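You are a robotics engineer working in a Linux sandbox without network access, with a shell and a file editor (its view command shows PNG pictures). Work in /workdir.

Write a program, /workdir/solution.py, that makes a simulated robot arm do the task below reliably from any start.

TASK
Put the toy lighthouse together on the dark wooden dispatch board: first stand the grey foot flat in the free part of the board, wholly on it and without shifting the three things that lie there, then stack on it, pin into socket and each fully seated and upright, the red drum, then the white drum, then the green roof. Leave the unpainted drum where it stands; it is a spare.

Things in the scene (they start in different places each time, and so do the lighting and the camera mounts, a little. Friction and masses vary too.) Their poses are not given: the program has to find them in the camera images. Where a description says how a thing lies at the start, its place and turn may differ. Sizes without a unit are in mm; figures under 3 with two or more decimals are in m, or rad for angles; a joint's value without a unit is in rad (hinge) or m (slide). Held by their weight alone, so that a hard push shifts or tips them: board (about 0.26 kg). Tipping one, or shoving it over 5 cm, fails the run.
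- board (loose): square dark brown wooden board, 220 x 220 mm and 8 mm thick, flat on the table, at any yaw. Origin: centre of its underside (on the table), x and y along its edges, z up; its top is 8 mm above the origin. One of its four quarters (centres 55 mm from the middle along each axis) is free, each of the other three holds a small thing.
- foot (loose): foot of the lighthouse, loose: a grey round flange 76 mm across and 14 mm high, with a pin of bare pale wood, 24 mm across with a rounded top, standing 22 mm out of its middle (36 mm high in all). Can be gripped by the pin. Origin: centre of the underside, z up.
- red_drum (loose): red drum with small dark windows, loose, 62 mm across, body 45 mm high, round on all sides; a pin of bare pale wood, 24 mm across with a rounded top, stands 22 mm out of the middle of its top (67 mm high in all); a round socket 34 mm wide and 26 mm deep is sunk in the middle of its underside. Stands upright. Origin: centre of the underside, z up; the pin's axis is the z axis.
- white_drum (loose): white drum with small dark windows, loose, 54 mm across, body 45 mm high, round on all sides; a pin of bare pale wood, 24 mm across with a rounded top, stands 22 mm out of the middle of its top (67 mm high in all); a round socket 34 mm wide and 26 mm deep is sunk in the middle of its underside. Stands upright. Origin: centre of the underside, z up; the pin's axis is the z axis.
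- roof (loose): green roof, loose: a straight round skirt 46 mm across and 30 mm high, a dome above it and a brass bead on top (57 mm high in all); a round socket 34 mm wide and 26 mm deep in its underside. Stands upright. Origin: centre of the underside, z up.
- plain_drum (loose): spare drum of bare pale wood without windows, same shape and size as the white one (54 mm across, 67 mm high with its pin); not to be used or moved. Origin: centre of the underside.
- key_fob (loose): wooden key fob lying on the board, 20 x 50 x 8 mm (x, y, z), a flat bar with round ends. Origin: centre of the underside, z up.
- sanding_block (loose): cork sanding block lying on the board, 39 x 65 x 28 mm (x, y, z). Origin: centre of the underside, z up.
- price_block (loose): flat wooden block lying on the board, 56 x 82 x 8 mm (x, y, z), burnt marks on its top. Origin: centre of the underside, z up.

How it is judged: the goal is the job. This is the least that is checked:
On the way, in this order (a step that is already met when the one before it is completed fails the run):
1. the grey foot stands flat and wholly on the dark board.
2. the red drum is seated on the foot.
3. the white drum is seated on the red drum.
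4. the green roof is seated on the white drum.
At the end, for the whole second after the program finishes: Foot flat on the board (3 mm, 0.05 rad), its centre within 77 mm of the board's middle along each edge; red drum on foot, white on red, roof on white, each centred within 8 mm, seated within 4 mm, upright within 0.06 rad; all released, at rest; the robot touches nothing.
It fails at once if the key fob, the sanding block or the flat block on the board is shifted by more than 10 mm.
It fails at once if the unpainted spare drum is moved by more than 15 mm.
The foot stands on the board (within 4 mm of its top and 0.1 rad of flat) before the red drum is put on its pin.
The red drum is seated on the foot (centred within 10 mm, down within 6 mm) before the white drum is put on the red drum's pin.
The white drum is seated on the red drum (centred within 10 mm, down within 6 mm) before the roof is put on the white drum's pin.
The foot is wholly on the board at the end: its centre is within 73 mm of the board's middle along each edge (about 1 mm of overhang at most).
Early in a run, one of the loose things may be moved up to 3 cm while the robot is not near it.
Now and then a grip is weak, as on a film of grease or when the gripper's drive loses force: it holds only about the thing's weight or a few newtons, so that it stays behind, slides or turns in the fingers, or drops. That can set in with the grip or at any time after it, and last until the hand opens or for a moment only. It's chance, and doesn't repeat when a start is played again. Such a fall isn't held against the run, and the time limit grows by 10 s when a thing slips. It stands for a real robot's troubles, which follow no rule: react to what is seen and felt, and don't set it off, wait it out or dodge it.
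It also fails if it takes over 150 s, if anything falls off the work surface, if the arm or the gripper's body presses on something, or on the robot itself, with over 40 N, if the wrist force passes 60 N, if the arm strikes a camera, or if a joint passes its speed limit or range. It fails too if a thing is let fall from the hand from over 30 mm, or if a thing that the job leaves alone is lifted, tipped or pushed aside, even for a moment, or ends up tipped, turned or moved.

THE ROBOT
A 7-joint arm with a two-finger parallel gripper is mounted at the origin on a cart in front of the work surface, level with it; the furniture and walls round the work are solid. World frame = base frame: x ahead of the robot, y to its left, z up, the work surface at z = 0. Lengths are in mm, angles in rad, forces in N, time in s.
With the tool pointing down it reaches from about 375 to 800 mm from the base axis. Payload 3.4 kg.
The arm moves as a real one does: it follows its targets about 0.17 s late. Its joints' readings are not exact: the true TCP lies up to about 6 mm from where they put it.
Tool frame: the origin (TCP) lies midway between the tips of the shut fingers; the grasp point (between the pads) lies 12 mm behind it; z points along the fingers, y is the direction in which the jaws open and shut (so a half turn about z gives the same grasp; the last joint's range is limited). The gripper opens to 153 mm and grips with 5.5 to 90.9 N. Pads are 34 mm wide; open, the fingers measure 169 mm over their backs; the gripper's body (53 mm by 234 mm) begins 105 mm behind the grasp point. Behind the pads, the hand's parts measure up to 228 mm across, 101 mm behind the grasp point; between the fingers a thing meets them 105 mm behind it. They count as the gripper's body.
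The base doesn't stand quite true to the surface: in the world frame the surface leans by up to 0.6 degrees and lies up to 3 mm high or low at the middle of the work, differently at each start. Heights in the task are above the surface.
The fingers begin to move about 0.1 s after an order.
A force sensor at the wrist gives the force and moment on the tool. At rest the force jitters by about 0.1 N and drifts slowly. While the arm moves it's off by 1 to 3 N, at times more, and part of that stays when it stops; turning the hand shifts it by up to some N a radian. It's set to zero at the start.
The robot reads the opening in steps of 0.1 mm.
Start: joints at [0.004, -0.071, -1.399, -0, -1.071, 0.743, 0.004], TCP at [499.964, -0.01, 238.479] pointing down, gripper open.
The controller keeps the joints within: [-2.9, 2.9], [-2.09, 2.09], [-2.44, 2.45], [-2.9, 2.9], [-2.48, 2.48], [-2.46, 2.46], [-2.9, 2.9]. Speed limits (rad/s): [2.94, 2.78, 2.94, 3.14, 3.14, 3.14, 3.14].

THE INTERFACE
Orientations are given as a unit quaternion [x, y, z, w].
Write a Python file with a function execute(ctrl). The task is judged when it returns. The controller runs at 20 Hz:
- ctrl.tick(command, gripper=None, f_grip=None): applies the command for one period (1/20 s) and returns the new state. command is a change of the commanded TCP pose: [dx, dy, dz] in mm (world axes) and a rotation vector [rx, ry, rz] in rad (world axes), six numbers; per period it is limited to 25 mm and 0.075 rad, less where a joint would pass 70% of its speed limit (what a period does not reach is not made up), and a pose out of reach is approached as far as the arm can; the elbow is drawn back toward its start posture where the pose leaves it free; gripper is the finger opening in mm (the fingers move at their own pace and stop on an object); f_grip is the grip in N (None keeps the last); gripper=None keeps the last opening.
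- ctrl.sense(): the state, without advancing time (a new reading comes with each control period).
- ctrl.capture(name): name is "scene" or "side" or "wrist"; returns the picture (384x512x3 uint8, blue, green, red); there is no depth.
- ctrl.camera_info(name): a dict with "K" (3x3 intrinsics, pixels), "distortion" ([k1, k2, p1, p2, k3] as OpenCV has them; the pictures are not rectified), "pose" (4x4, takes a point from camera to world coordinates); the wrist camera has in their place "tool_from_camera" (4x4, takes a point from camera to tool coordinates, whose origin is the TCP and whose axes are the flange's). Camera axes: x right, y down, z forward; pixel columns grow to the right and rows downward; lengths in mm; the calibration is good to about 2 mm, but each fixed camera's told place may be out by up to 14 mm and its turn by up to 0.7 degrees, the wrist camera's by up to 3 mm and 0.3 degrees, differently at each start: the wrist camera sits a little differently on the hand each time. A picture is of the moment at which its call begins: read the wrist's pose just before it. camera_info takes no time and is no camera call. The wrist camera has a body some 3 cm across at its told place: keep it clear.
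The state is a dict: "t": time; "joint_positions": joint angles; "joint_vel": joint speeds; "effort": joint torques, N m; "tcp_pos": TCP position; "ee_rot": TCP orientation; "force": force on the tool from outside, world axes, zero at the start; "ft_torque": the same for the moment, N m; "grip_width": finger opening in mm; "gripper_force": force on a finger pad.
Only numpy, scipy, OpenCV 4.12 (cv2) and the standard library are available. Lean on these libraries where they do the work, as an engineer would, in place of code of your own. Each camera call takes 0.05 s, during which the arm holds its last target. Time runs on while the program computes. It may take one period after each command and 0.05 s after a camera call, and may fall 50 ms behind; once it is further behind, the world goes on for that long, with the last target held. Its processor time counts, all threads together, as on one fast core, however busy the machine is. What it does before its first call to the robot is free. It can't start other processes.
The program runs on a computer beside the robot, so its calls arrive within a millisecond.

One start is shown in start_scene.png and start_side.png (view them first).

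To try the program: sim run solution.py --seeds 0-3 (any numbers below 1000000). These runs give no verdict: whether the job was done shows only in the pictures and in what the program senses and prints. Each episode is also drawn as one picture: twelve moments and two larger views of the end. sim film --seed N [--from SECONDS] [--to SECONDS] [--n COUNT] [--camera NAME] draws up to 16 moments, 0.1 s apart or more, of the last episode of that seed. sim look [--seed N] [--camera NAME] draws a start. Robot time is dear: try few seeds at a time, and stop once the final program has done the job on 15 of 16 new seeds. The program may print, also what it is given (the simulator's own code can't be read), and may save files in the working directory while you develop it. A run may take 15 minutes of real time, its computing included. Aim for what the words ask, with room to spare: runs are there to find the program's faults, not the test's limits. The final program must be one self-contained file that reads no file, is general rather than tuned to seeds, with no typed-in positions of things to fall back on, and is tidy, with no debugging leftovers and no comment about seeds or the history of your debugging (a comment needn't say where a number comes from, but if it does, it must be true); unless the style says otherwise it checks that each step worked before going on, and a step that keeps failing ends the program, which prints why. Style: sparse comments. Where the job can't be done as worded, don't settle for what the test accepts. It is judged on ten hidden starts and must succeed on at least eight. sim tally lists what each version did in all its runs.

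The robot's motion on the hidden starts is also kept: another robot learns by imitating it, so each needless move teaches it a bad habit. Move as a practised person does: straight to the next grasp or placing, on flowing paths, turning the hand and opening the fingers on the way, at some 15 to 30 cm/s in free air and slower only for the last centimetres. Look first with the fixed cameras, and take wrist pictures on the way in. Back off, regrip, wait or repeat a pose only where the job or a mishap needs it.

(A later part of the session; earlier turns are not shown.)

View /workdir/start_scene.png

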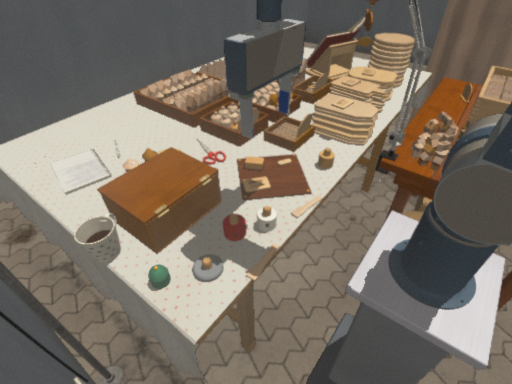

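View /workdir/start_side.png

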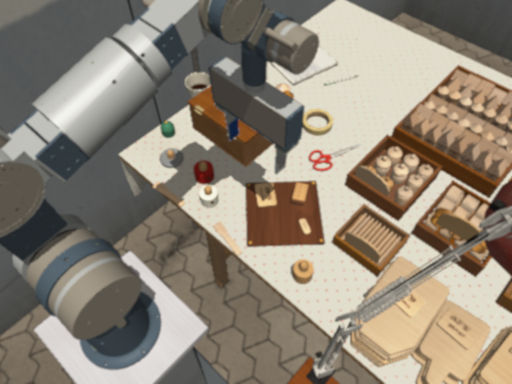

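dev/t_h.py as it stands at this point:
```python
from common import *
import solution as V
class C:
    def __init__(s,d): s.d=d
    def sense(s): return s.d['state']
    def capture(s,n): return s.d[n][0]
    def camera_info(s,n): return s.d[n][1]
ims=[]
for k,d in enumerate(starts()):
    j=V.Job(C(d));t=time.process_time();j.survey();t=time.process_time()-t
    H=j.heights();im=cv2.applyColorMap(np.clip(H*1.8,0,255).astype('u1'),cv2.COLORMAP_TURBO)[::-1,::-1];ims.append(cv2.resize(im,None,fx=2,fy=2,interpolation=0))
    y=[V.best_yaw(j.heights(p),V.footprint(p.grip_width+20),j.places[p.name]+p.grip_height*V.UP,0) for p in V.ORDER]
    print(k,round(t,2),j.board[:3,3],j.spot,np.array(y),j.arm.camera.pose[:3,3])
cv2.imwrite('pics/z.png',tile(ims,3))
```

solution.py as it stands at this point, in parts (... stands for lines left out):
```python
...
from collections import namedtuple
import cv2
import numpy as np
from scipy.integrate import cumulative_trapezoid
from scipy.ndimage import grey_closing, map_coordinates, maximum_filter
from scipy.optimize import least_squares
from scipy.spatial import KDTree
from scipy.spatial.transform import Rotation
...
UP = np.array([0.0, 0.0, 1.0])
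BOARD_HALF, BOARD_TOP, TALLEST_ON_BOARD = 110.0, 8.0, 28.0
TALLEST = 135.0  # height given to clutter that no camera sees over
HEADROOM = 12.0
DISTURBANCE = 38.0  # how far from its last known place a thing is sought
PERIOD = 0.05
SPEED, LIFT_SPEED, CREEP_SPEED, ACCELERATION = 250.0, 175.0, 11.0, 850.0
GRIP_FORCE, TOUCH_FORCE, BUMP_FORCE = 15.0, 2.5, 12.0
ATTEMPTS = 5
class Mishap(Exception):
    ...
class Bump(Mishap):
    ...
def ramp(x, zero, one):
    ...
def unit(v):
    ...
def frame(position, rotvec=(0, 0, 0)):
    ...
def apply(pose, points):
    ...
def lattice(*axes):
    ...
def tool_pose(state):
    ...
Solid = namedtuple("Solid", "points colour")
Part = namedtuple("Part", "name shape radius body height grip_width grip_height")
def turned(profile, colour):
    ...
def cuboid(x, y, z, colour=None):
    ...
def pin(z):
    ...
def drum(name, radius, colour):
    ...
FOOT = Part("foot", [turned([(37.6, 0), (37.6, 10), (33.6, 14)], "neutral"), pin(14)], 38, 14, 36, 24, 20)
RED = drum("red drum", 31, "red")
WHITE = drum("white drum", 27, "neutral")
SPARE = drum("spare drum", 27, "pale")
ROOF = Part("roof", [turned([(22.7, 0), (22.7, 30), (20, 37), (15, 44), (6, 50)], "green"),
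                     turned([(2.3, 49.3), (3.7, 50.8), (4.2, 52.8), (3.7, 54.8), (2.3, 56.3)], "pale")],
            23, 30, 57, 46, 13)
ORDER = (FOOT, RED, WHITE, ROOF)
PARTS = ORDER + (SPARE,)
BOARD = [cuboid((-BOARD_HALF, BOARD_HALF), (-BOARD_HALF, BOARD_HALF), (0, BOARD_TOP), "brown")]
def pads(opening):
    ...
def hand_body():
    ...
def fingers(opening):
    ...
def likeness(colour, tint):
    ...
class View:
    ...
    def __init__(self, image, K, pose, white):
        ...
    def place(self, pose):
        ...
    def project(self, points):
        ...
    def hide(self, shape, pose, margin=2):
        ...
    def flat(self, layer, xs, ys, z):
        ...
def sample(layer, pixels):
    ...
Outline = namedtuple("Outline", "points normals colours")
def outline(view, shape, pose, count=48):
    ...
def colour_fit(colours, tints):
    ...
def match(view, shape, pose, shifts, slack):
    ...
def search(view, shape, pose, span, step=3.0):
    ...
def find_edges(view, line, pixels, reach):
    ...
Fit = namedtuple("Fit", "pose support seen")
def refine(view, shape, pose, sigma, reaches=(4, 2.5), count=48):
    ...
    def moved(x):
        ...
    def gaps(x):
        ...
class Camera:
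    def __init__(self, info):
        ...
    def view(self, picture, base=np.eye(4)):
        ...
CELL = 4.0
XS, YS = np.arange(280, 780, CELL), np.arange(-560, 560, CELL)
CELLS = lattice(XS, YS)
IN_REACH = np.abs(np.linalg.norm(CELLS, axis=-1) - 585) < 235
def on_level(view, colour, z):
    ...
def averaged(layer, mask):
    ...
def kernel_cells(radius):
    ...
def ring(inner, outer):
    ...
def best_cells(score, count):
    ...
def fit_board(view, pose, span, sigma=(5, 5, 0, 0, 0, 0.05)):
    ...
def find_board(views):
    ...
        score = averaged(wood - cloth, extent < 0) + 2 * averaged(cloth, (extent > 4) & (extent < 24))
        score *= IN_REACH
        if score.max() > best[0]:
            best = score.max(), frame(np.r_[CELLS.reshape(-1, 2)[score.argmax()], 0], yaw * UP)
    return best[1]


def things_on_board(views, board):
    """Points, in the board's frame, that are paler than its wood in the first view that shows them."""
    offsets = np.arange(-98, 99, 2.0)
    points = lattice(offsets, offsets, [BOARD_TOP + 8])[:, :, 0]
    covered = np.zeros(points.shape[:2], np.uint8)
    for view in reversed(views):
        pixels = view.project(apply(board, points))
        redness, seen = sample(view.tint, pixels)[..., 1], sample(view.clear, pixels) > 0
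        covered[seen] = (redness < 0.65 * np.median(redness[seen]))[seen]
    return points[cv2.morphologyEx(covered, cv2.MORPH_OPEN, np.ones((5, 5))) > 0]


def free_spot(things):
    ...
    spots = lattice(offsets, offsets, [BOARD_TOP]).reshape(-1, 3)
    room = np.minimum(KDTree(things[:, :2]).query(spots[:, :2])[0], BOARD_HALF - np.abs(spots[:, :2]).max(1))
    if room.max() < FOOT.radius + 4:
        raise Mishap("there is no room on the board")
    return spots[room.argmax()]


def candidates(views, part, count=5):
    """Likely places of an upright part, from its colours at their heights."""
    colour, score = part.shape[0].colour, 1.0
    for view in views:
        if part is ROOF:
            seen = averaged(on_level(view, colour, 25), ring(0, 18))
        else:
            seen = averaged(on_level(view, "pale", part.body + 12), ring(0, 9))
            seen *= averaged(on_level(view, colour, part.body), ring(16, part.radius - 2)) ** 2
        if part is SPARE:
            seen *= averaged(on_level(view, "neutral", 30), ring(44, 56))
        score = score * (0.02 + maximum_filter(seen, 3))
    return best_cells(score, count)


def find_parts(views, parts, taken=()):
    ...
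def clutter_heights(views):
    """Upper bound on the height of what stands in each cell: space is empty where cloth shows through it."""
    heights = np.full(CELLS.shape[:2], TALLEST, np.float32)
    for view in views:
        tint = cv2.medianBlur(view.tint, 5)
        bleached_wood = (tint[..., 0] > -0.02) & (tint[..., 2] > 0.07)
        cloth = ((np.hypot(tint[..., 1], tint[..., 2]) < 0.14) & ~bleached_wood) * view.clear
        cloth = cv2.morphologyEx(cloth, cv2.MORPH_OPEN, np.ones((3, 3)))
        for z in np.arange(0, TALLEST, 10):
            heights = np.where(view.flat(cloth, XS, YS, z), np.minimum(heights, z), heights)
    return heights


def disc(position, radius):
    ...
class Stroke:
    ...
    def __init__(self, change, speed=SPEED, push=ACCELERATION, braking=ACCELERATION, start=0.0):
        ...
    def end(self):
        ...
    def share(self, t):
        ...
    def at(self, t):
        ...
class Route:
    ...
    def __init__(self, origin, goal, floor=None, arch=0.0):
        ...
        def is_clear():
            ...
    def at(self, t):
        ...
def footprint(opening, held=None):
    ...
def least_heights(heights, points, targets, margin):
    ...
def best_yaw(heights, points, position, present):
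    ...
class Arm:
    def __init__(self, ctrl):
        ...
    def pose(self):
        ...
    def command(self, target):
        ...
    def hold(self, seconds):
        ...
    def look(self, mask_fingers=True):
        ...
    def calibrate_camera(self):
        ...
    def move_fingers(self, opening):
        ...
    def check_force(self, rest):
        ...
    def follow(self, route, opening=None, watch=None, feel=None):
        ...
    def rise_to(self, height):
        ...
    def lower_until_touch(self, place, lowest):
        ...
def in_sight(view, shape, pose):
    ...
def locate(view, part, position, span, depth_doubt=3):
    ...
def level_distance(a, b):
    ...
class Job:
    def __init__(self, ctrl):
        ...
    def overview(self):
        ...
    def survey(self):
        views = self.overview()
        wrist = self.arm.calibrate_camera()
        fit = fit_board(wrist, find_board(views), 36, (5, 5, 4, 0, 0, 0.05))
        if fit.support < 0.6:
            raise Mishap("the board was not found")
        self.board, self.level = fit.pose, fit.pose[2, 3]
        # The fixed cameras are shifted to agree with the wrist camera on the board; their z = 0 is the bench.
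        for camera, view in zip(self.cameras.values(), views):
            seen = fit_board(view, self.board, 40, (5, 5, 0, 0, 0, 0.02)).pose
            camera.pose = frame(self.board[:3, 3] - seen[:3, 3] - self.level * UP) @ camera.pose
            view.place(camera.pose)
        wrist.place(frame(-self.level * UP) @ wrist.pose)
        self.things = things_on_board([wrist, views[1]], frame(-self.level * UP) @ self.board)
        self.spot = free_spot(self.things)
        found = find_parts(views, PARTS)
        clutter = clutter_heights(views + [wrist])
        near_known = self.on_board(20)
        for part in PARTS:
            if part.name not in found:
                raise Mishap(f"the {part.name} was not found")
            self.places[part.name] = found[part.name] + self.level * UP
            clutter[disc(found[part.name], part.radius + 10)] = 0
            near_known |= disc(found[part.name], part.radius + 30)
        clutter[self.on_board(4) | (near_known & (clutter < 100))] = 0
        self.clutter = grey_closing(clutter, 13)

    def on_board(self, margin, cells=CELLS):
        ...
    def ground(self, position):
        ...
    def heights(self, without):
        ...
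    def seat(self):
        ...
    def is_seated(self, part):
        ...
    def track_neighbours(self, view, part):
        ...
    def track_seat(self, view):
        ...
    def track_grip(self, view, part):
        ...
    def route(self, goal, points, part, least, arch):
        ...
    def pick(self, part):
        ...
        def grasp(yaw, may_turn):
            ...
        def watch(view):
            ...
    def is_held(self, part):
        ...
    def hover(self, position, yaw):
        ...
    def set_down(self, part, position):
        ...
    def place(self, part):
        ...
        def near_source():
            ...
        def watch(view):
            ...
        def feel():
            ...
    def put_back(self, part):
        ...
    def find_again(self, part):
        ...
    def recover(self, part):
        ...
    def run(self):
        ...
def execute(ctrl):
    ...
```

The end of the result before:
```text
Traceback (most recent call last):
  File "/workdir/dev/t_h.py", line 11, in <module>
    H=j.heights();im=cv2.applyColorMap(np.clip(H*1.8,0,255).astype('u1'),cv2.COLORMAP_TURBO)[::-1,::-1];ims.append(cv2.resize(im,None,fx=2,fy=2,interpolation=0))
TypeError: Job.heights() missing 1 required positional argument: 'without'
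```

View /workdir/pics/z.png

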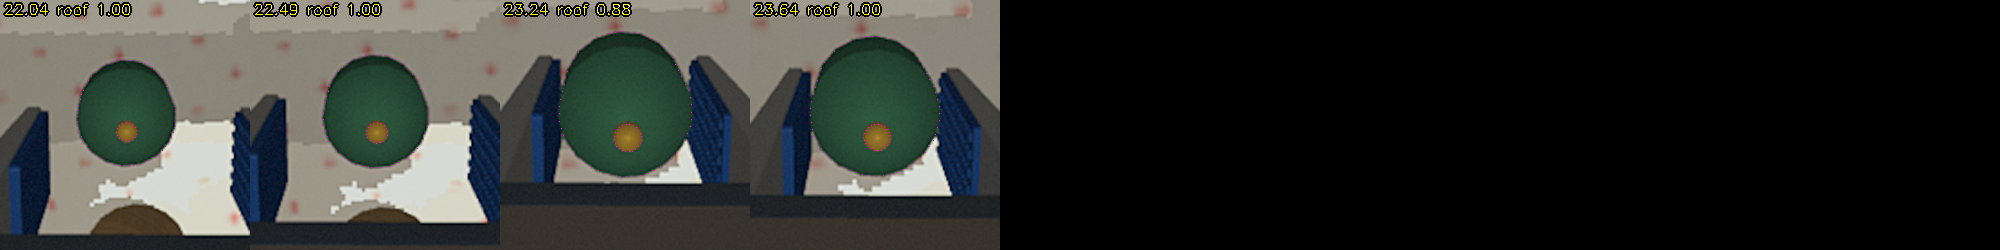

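```bash
cd /workdir; sed -i 's/H=j.heights();/H=j.heights(None);H[V.disc(j.seat(),38)\&~V.disc(j.seat(),33)]=100;/' dev/t_h.py; python3 dev/t_h.py | cut -c1-90
```

View /workdir/pics/z.png

```text
0 0.24 [527.59 -74.46  -5.31] [-46.  36.   8.] [ 0.   0.   0.  -0.2] [ -68.97    3.8  -207
1 0.23 [524.62 -30.51  -3.24] [-22. -44.   8.] [0. 0. 0. 0.] [ -69.49    6.54 -207.58]
2 0.24 [532.08 -87.62  -6.75] [-18. -42.   8.] [0. 0. 0. 0.] [ -69.89    6.24 -208.7 ]
3 0.24 [531.49 -75.82  -8.33] [36. 40.  8.] [0. 0. 0. 0.] [ -67.77    5.77 -207.  ]
4 0.24 [549.25 -51.18  -7.65] [ 48. -16.   8.] [0. 0. 0. 0.] [ -65.65    6.42 -209.35]
5 0.23 [555.79 -76.67  -2.57] [-46. -46.   8.] [-0.2  0.   0.   0. ] [ -67.03    5.86 -210
6 0.23 [541.34 -84.19  -3.83] [ 42. -28.   8.] [0. 0. 0. 0.] [ -67.92    6.63 -206.09]
7 0.24 [569.35 -64.61  -5.11] [-38. -38.   8.] [0.  0.1 0.1 0. ] [ -68.03    5.18 -207.7 ]
8 0.24 [558.73 -62.16  -5.96] [-40.  20.   8.] [0. 0. 0. 0.] [ -68.54    4.8  -207.58]
9 0.23 [540.2  -81.6   -5.39] [-48.  20.   8.] [0. 0. 0. 0.] [ -67.34    6.93 -207.35]
10 0.24 [525.94 -86.73  -4.7 ] [-44.  36.   8.] [ 0.   0.   0.  -0.1] [ -69.47    3.83 -20
11 0.24 [542.61 -63.57  -6.42] [-46. -46.   8.] [0.  0.6 0.  0. ] [ -69.96    6.78 -209.29
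12 0.23 [540.34 -43.1   -3.82] [-44. -44.   8.] [ 0.   0.  -0.2 -0.4] [ -66.96    5.39 -20
13 0.23 [557.86 -33.78  -5.64] [ 48. -48.   8.] [ 0.   0.  -0.1 -0.3] [ -67.76    7.38 -20
14 0.24 [552.68 -83.3   -4.59] [-44.  22.   8.] [0.  0.  0.  0.1] [ -69.03    6.36 -207.81
15 0.24 [533.51 -82.69  -9.13] [-16. -48.   8.] [0. 0. 0. 0.] [ -67.45    2.89 -206.27]
```

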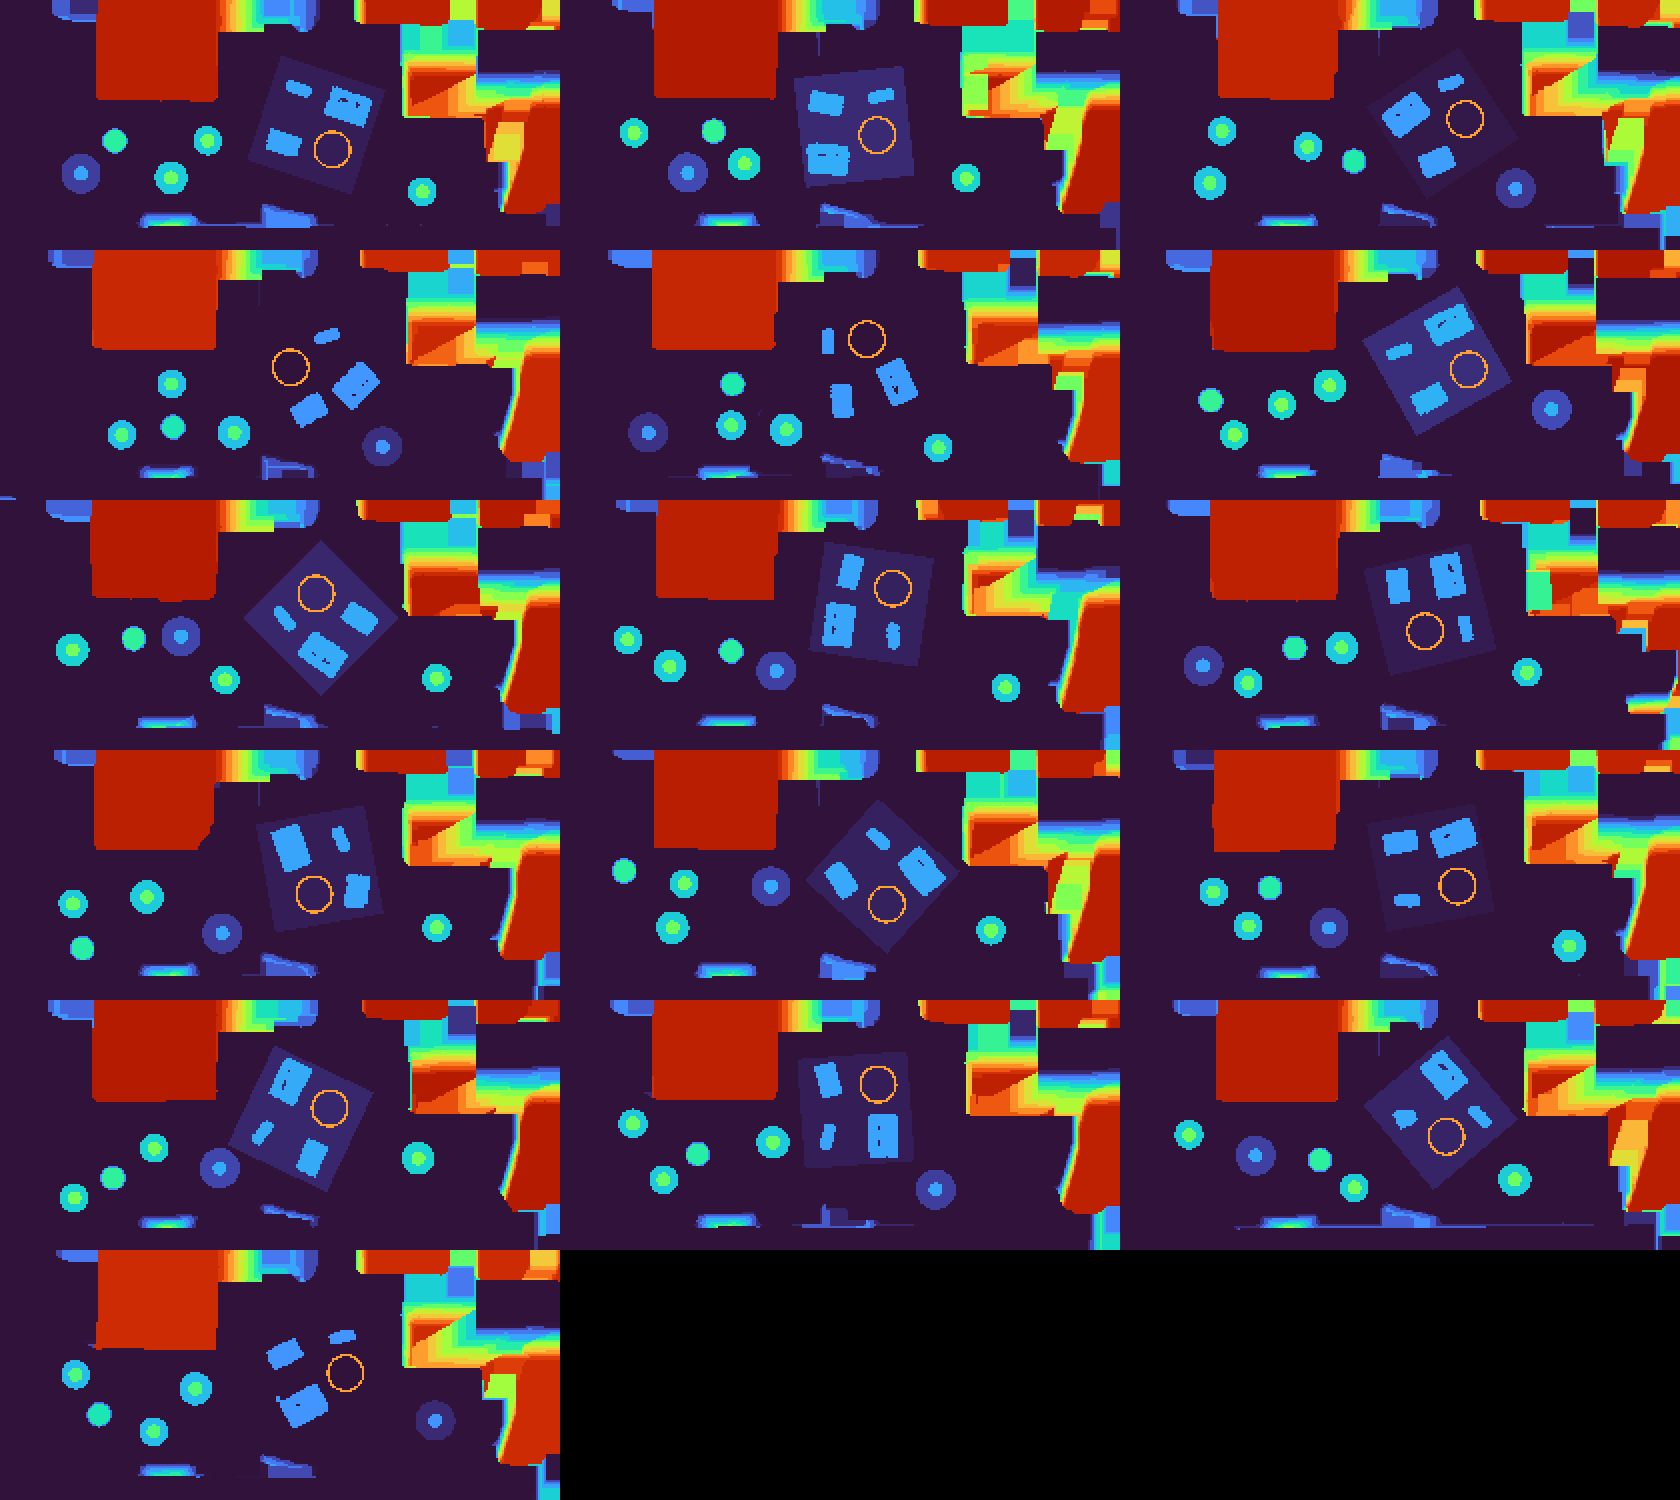

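```bash
cd /workdir; python3 - <<'E'
s=open('solution.py').read()
a=s.index("def things_on_board(");b=s.index("def candidates(")
s=s[:a]+'''def read_board(views, board):
    """In the board's frame: the points covered by things, and the roomiest spot of the free quarter."""
    offsets = np.arange(-99, 100, 2.0)
    points = lattice(offsets, offsets, [BOARD_TOP + 8])[:, :, 0]
    paleness, weight = 0.0, 1e-6
    for view, trust in zip(views, (3, 1, 1)):
        pixels = view.project(apply(board, points))
        redness, seen = sample(view.tint, pixels)[..., 1], sample(view.clear, pixels) > 0
        paleness += trust * seen * ramp(redness / np.median(redness[seen]), 0.85, 0.55)
        weight += trust * seen
    paleness = cv2.morphologyEx(paleness / weight, cv2.MORPH_OPEN, np.ones((5, 5)))
    things = points[paleness > 0.45]
    sides = min(lattice((-1, 1), (-1, 1)).reshape(-1, 2),
                key=lambda sides: paleness[(np.abs(points[..., :2] - 55 * sides) < 36).all(-1)].sum())
    spots = lattice(*np.outer(sides, np.arange(48, 62, 2.0)), [BOARD_TOP]).reshape(-1, 3)
    room = np.minimum(KDTree(things[:, :2]).query(spots[:, :2])[0], BOARD_HALF - np.abs(spots[:, :2]).max(1))
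    return things, spots[room.argmax()]


'''+s[b:]
s=s.replace('''        self.things = things_on_board([wrist, views[1]], frame(-self.level * UP) @ self.board)
        self.spot = free_spot(self.things)
''','''        self.things, self.spot = read_board([wrist] + views, frame(-self.level * UP) @ self.board)
''')
s=s.replace("(tint[..., 0] > -0.02) & (tint[..., 2] > 0.07)","(tint[..., 0] > -0.03) & (tint[..., 2] - np.minimum(tint[..., 1], 0) > 0.07)")
open('solution.py','w').write(s)
E
python3 dev/t_h.py | cut -c1-90
cat > dev/drop.py <<'E'

import random as _rnd
_inj={'left':0,'at':None,'done':set()}
_place=Job.place
def _pl(self,part):
    _inj['at']=None
    if part.name not in _inj['done']:
        _inj['done'].add(part.name);_inj['src']=self.arm.target[:2].copy();_inj['at']=_rnd.SystemRandom().uniform(.1,.95)*level_distance(self.arm.target,self.seat());_inj['w']=part.grip_width
    return _place(self,part)
Job.place=_pl
_tick=_Rec.tick
def _t(s,cmd,g=None,f=None):
    st=s.c.sense()
    if _inj['at'] and np.linalg.norm(st['tcp_pos'][:2]-_inj['src'])>_inj['at']-25:
        _inj['at']=None;_inj['left']=5;print('INJECT',st['tcp_pos'])
    if _inj['left']: _inj['left']-=1;g=_inj['w']+1.5
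    return _tick(s,cmd,g,f)
_Rec.tick=_t
E
cat > dev/godrop.sh <<'E'
cat solution.py dev/wrap.py dev/drop.py > dev/rec.py; sim run dev/rec.py --seeds $1
E
sh dev/godrop.sh 10-13
```

```text
0 0.24 [527.59 -74.46  -5.31] [-48.  48.   8.] [ 0.   0.   0.  -0.2] [ -68.97    3.8  -207
1 0.24 [524.62 -30.51  -3.24] [-48. -48.   8.] [0. 0. 0. 0.] [ -69.49    6.54 -207.58]
2 0.24 [532.08 -87.62  -6.75] [-48. -48.   8.] [0. 0. 0. 0.] [ -69.89    6.24 -208.7 ]
3 0.23 [531.49 -75.82  -8.33] [48. 48.  8.] [0. 0. 0. 0.] [ -67.77    5.77 -207.  ]
4 0.23 [549.25 -51.18  -7.65] [ 52. -48.   8.] [0. 0. 0. 0.] [ -65.65    6.42 -209.35]
5 0.23 [555.79 -76.67  -2.57] [-48. -48.   8.] [-0.2  0.   0.   0. ] [ -67.03    5.86 -210
6 0.23 [541.34 -84.19  -3.83] [ 48. -48.   8.] [0. 0. 0. 0.] [ -67.92    6.63 -206.09]
7 0.23 [569.35 -64.61  -5.11] [-48. -48.   8.] [0.  0.1 0.1 0. ] [ -68.03    5.18 -207.7 ]
8 0.23 [558.73 -62.16  -5.96] [-48.  48.   8.] [0. 0. 0. 0.] [ -68.54    4.8  -207.58]
9 0.23 [540.2  -81.6   -5.39] [-50.  48.   8.] [0. 0. 0. 0.] [ -67.34    6.93 -207.35]
10 0.23 [525.94 -86.73  -4.7 ] [-48.  48.   8.] [ 0.   0.   0.  -0.1] [ -69.47    3.83 -20
11 0.24 [542.61 -63.57  -6.42] [-48. -48.   8.] [0.  0.6 0.  0. ] [ -69.96    6.78 -209.29
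12 0.24 [540.34 -43.1   -3.82] [-48. -48.   8.] [ 0.   0.  -0.2 -0.4] [ -66.96    5.39 -20
13 0.23 [557.86 -33.78  -5.64] [ 48. -48.   8.] [ 0.   0.  -0.1 -0.3] [ -67.76    7.38 -20
14 0.23 [552.68 -83.3   -4.59] [-48.  48.   8.] [0.  0.  0.  0.1] [ -69.03    6.36 -207.81
15 0.25 [533.51 -82.69  -9.13] [-48. -52.   8.] [0. 0. 0. 0.] [ -67.45    2.89 -206.27]
seed 10: stopped at 52.71 s: the program stopped with an error, or used up its computing time (52.71 s, 0.21 s of it while the program computed)
  peaks (forces smoothed over 0.04 s; joint_speed as a share of its limit): {'wrist_N': 27.09, 'joint_speed': 0.26}
  printed:
    Traceback (most recent call last):
      File "/workdir/dev/rec.py", line 910, in execute
        finally: _pk.dump(_LOG,open(fn,'wb'))
                 ~~~~~~~~^^^^^^^^^^^^^^^^^^^^
    OSError: [Errno 27] File too large
    /workdir/data/r226253_1936.pkl
    3.41 INJECT [488.2  43.6  76.5]
    4.06 foot: it slipped from the fingers
    4.36 found [424.    9.2  -4.7]
    7.86 foot: touch [-0.4  0.9  6.7]
    8.11 foot: seen [-3.   2.4  2.8]
    13.01 INJECT [446.3  61.   85. ]
    13.66 red drum: it slipped from the fingers
    13.96 found [448.8  18.8  -4.7]
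    16.36 red drum: it is sliding in the fingers
    18.01 red drum: touch [-0.3 -0.2 -3.5]
    18.41 found [445.1  21.4   6.7]
    20.46 red drum: touch [-0.4  0.6  4.7]
    20.71 red drum: seen [ 2.4 -3.  -0.8]
    24.61 INJECT [502.8 238.4 100.1]
    25.26 white drum: it slipped from the fingers
    26.71 found [492.4 178.8  -4.7]
    31.51 white drum: touch [ 0.1 -0.8 -1.3]
    31.76 white drum: seen [ 0.5 -0.9 -0.6]
    38.06 INJECT [470.9  -8.2 169.4]
    38.76 roof: it slipped from the fingers
    40.16 found [402.4  76.   -4.7]
    42.31 roof: the fingers closed to 55 mm
    44.41 found [404.   72.   -4.7]
    46.56 roof: the fingers closed to 54 mm
    46.81 found [402.8  64.   -4.7]
    47.66 roof: the fingers closed to 53 mm
    49.81 found [409.2  69.2  -4.7]
    52.36 roof: the fingers closed to 38 mm
    52.66 found [413.2  62.5  24.8]
    52.66 Stopped: the roof could not be placed in 5 tries
seed 11: ran (50.9 s, 0.2 s of it while the program computed)
  peaks (forces smoothed over 0.04 s; joint_speed as a share of its limit): {'wrist_N': 51.63, 'joint_speed': 0.45}
  printed:
    /workdir/data/r226253_1934.pkl
    3.90 INJECT [476.1 -20.6  74.9]
    4.55 foot: it slipped from the fingers
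    4.85 found [498.8 -78.4   1.6]
    7.40 foot: the hand met something
    7.45 found [492.6 -72.9  -1.7]
    8.05 foot: the hand met something
    8.10 found [496.4 -75.4   1.2]
    10.50 foot: touch [ 1.4 -0.2  0.9]
    10.75 foot: seen [ 1.   0.3 -0.7]
    15.35 INJECT [ 450.  -221.4   79.6]
    16.05 red drum: the hand met something
    16.35 found [ 514.  -172.     1.6]
    18.05 red drum: the wrist camera does not see it
    18.15 found [ 508.4 -161.2    1.6]
    19.50 red drum: the fingers closed to 68 mm
    19.75 found [ 489.2 -153.7    3. ]
    23.45 stack moved [12.5 16.8  0. ]
    24.55 red drum: touch [-1.1 -0.4  5. ]
    24.80 red drum: seen [1.3 3.3 0.7]
    30.30 INJECT [507.6 225.2 125.4]
    30.75 stack moved [-0.8 -9.1  0. ]
    31.00 white drum: it slipped from the fingers
    31.30 found [518.   88.   -6.4]
    37.65 white drum: touch [ 1.3 -0.6 -0.1]
    37.90 white drum: seen [ 1.1 -0.4  0.5]
    43.05 INJECT [517.9  40.7 166.4]
    43.70 roof: it slipped from the fingers
    44.00 found [513.6  19.2   1.6]
    48.60 roof: touch [ 0.9 -0.8 -0.9]
    48.85 roof: seen [ 1.  -0.5  0.5]
    49.60 The lighthouse stands.
seed 12: ran (51.25 s, 0.2 s of it while the program computed)
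  peaks (forces smoothed over 0.04 s; joint_speed as a share of its limit): {'wrist_N': 23.41, 'joint_speed': 0.46}
  printed:
    /workdir/data/r226253_1933.pkl
    3.90 INJECT [550.3 -73.1  72.9]
    4.35 foot: touch [-0.   0.8  8. ]
    4.60 foot: seen [0.7 0.8 1.1]
    8.70 INJECT [ 521.7 -192.4   85.1]
    9.30 red drum: it slipped from the fingers
    9.60 found [ 528.8 -193.2   -3.8]
    14.90 red drum: nothing bears it
    16.95 red drum: touch [-0.5 -0.3 -3.4]
    17.35 found [ 519.7 -182.8   -9.8]
    20.55 red drum: touch [ 0.3 -0.1 -5.3]
    20.85 red drum: seen [2.7 2.3 1.6]
    26.45 INJECT [457.6 212.6 130.9]
    27.10 white drum: it slipped from the fingers
    27.40 found [314.4 222.8  -3.8]
    29.90 white drum: the wrist camera does not see it
    32.80 found [314.8 222.8  -3.8]
    35.65 white drum: the wrist camera does not see it
    38.50 found [314.  221.6  -3.8]
    41.35 white drum: the wrist camera does not see it
    44.15 found [314.8 221.6  -3.8]
    47.00 white drum: the wrist camera does not see it
    49.85 found [314.4 222.8  -3.8]
    49.85 Stopped: the white drum could not be placed in 5 tries
seed 13: stopped at 9.53 s: the force at the wrist passed 60 N (9.53 s, 0.2 s of it while the program computed)
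  peaks (forces smoothed over 0.04 s; joint_speed as a share of its limit): {'wrist_N': 65.23, 'joint_speed': 0.21}
  printed:
    /workdir/data/r226253_1937.pkl
    4.15 INJECT [581.7 -95.5  74.8]
    4.65 foot: it slipped from the fingers
    4.95 found [617.  -77.    3.4]
    9.10 INJECT [592.8 -32.6  82.8]
seed 10 drawn, picture: /workdir/pics/film_35_10.png
seed 11 drawn, picture: /workdir/pics/film_35_11.png
seed 12 drawn, picture: /workdir/pics/film_35_12.png
seed 13 drawn, picture: /workdir/pics/film_35_13.png
4 run
```

View /workdir/pics/film_35_10.png

View /workdir/pics/film_35_11.png

View /workdir/pics/film_35_12.png

View /workdir/pics/film_35_13.png

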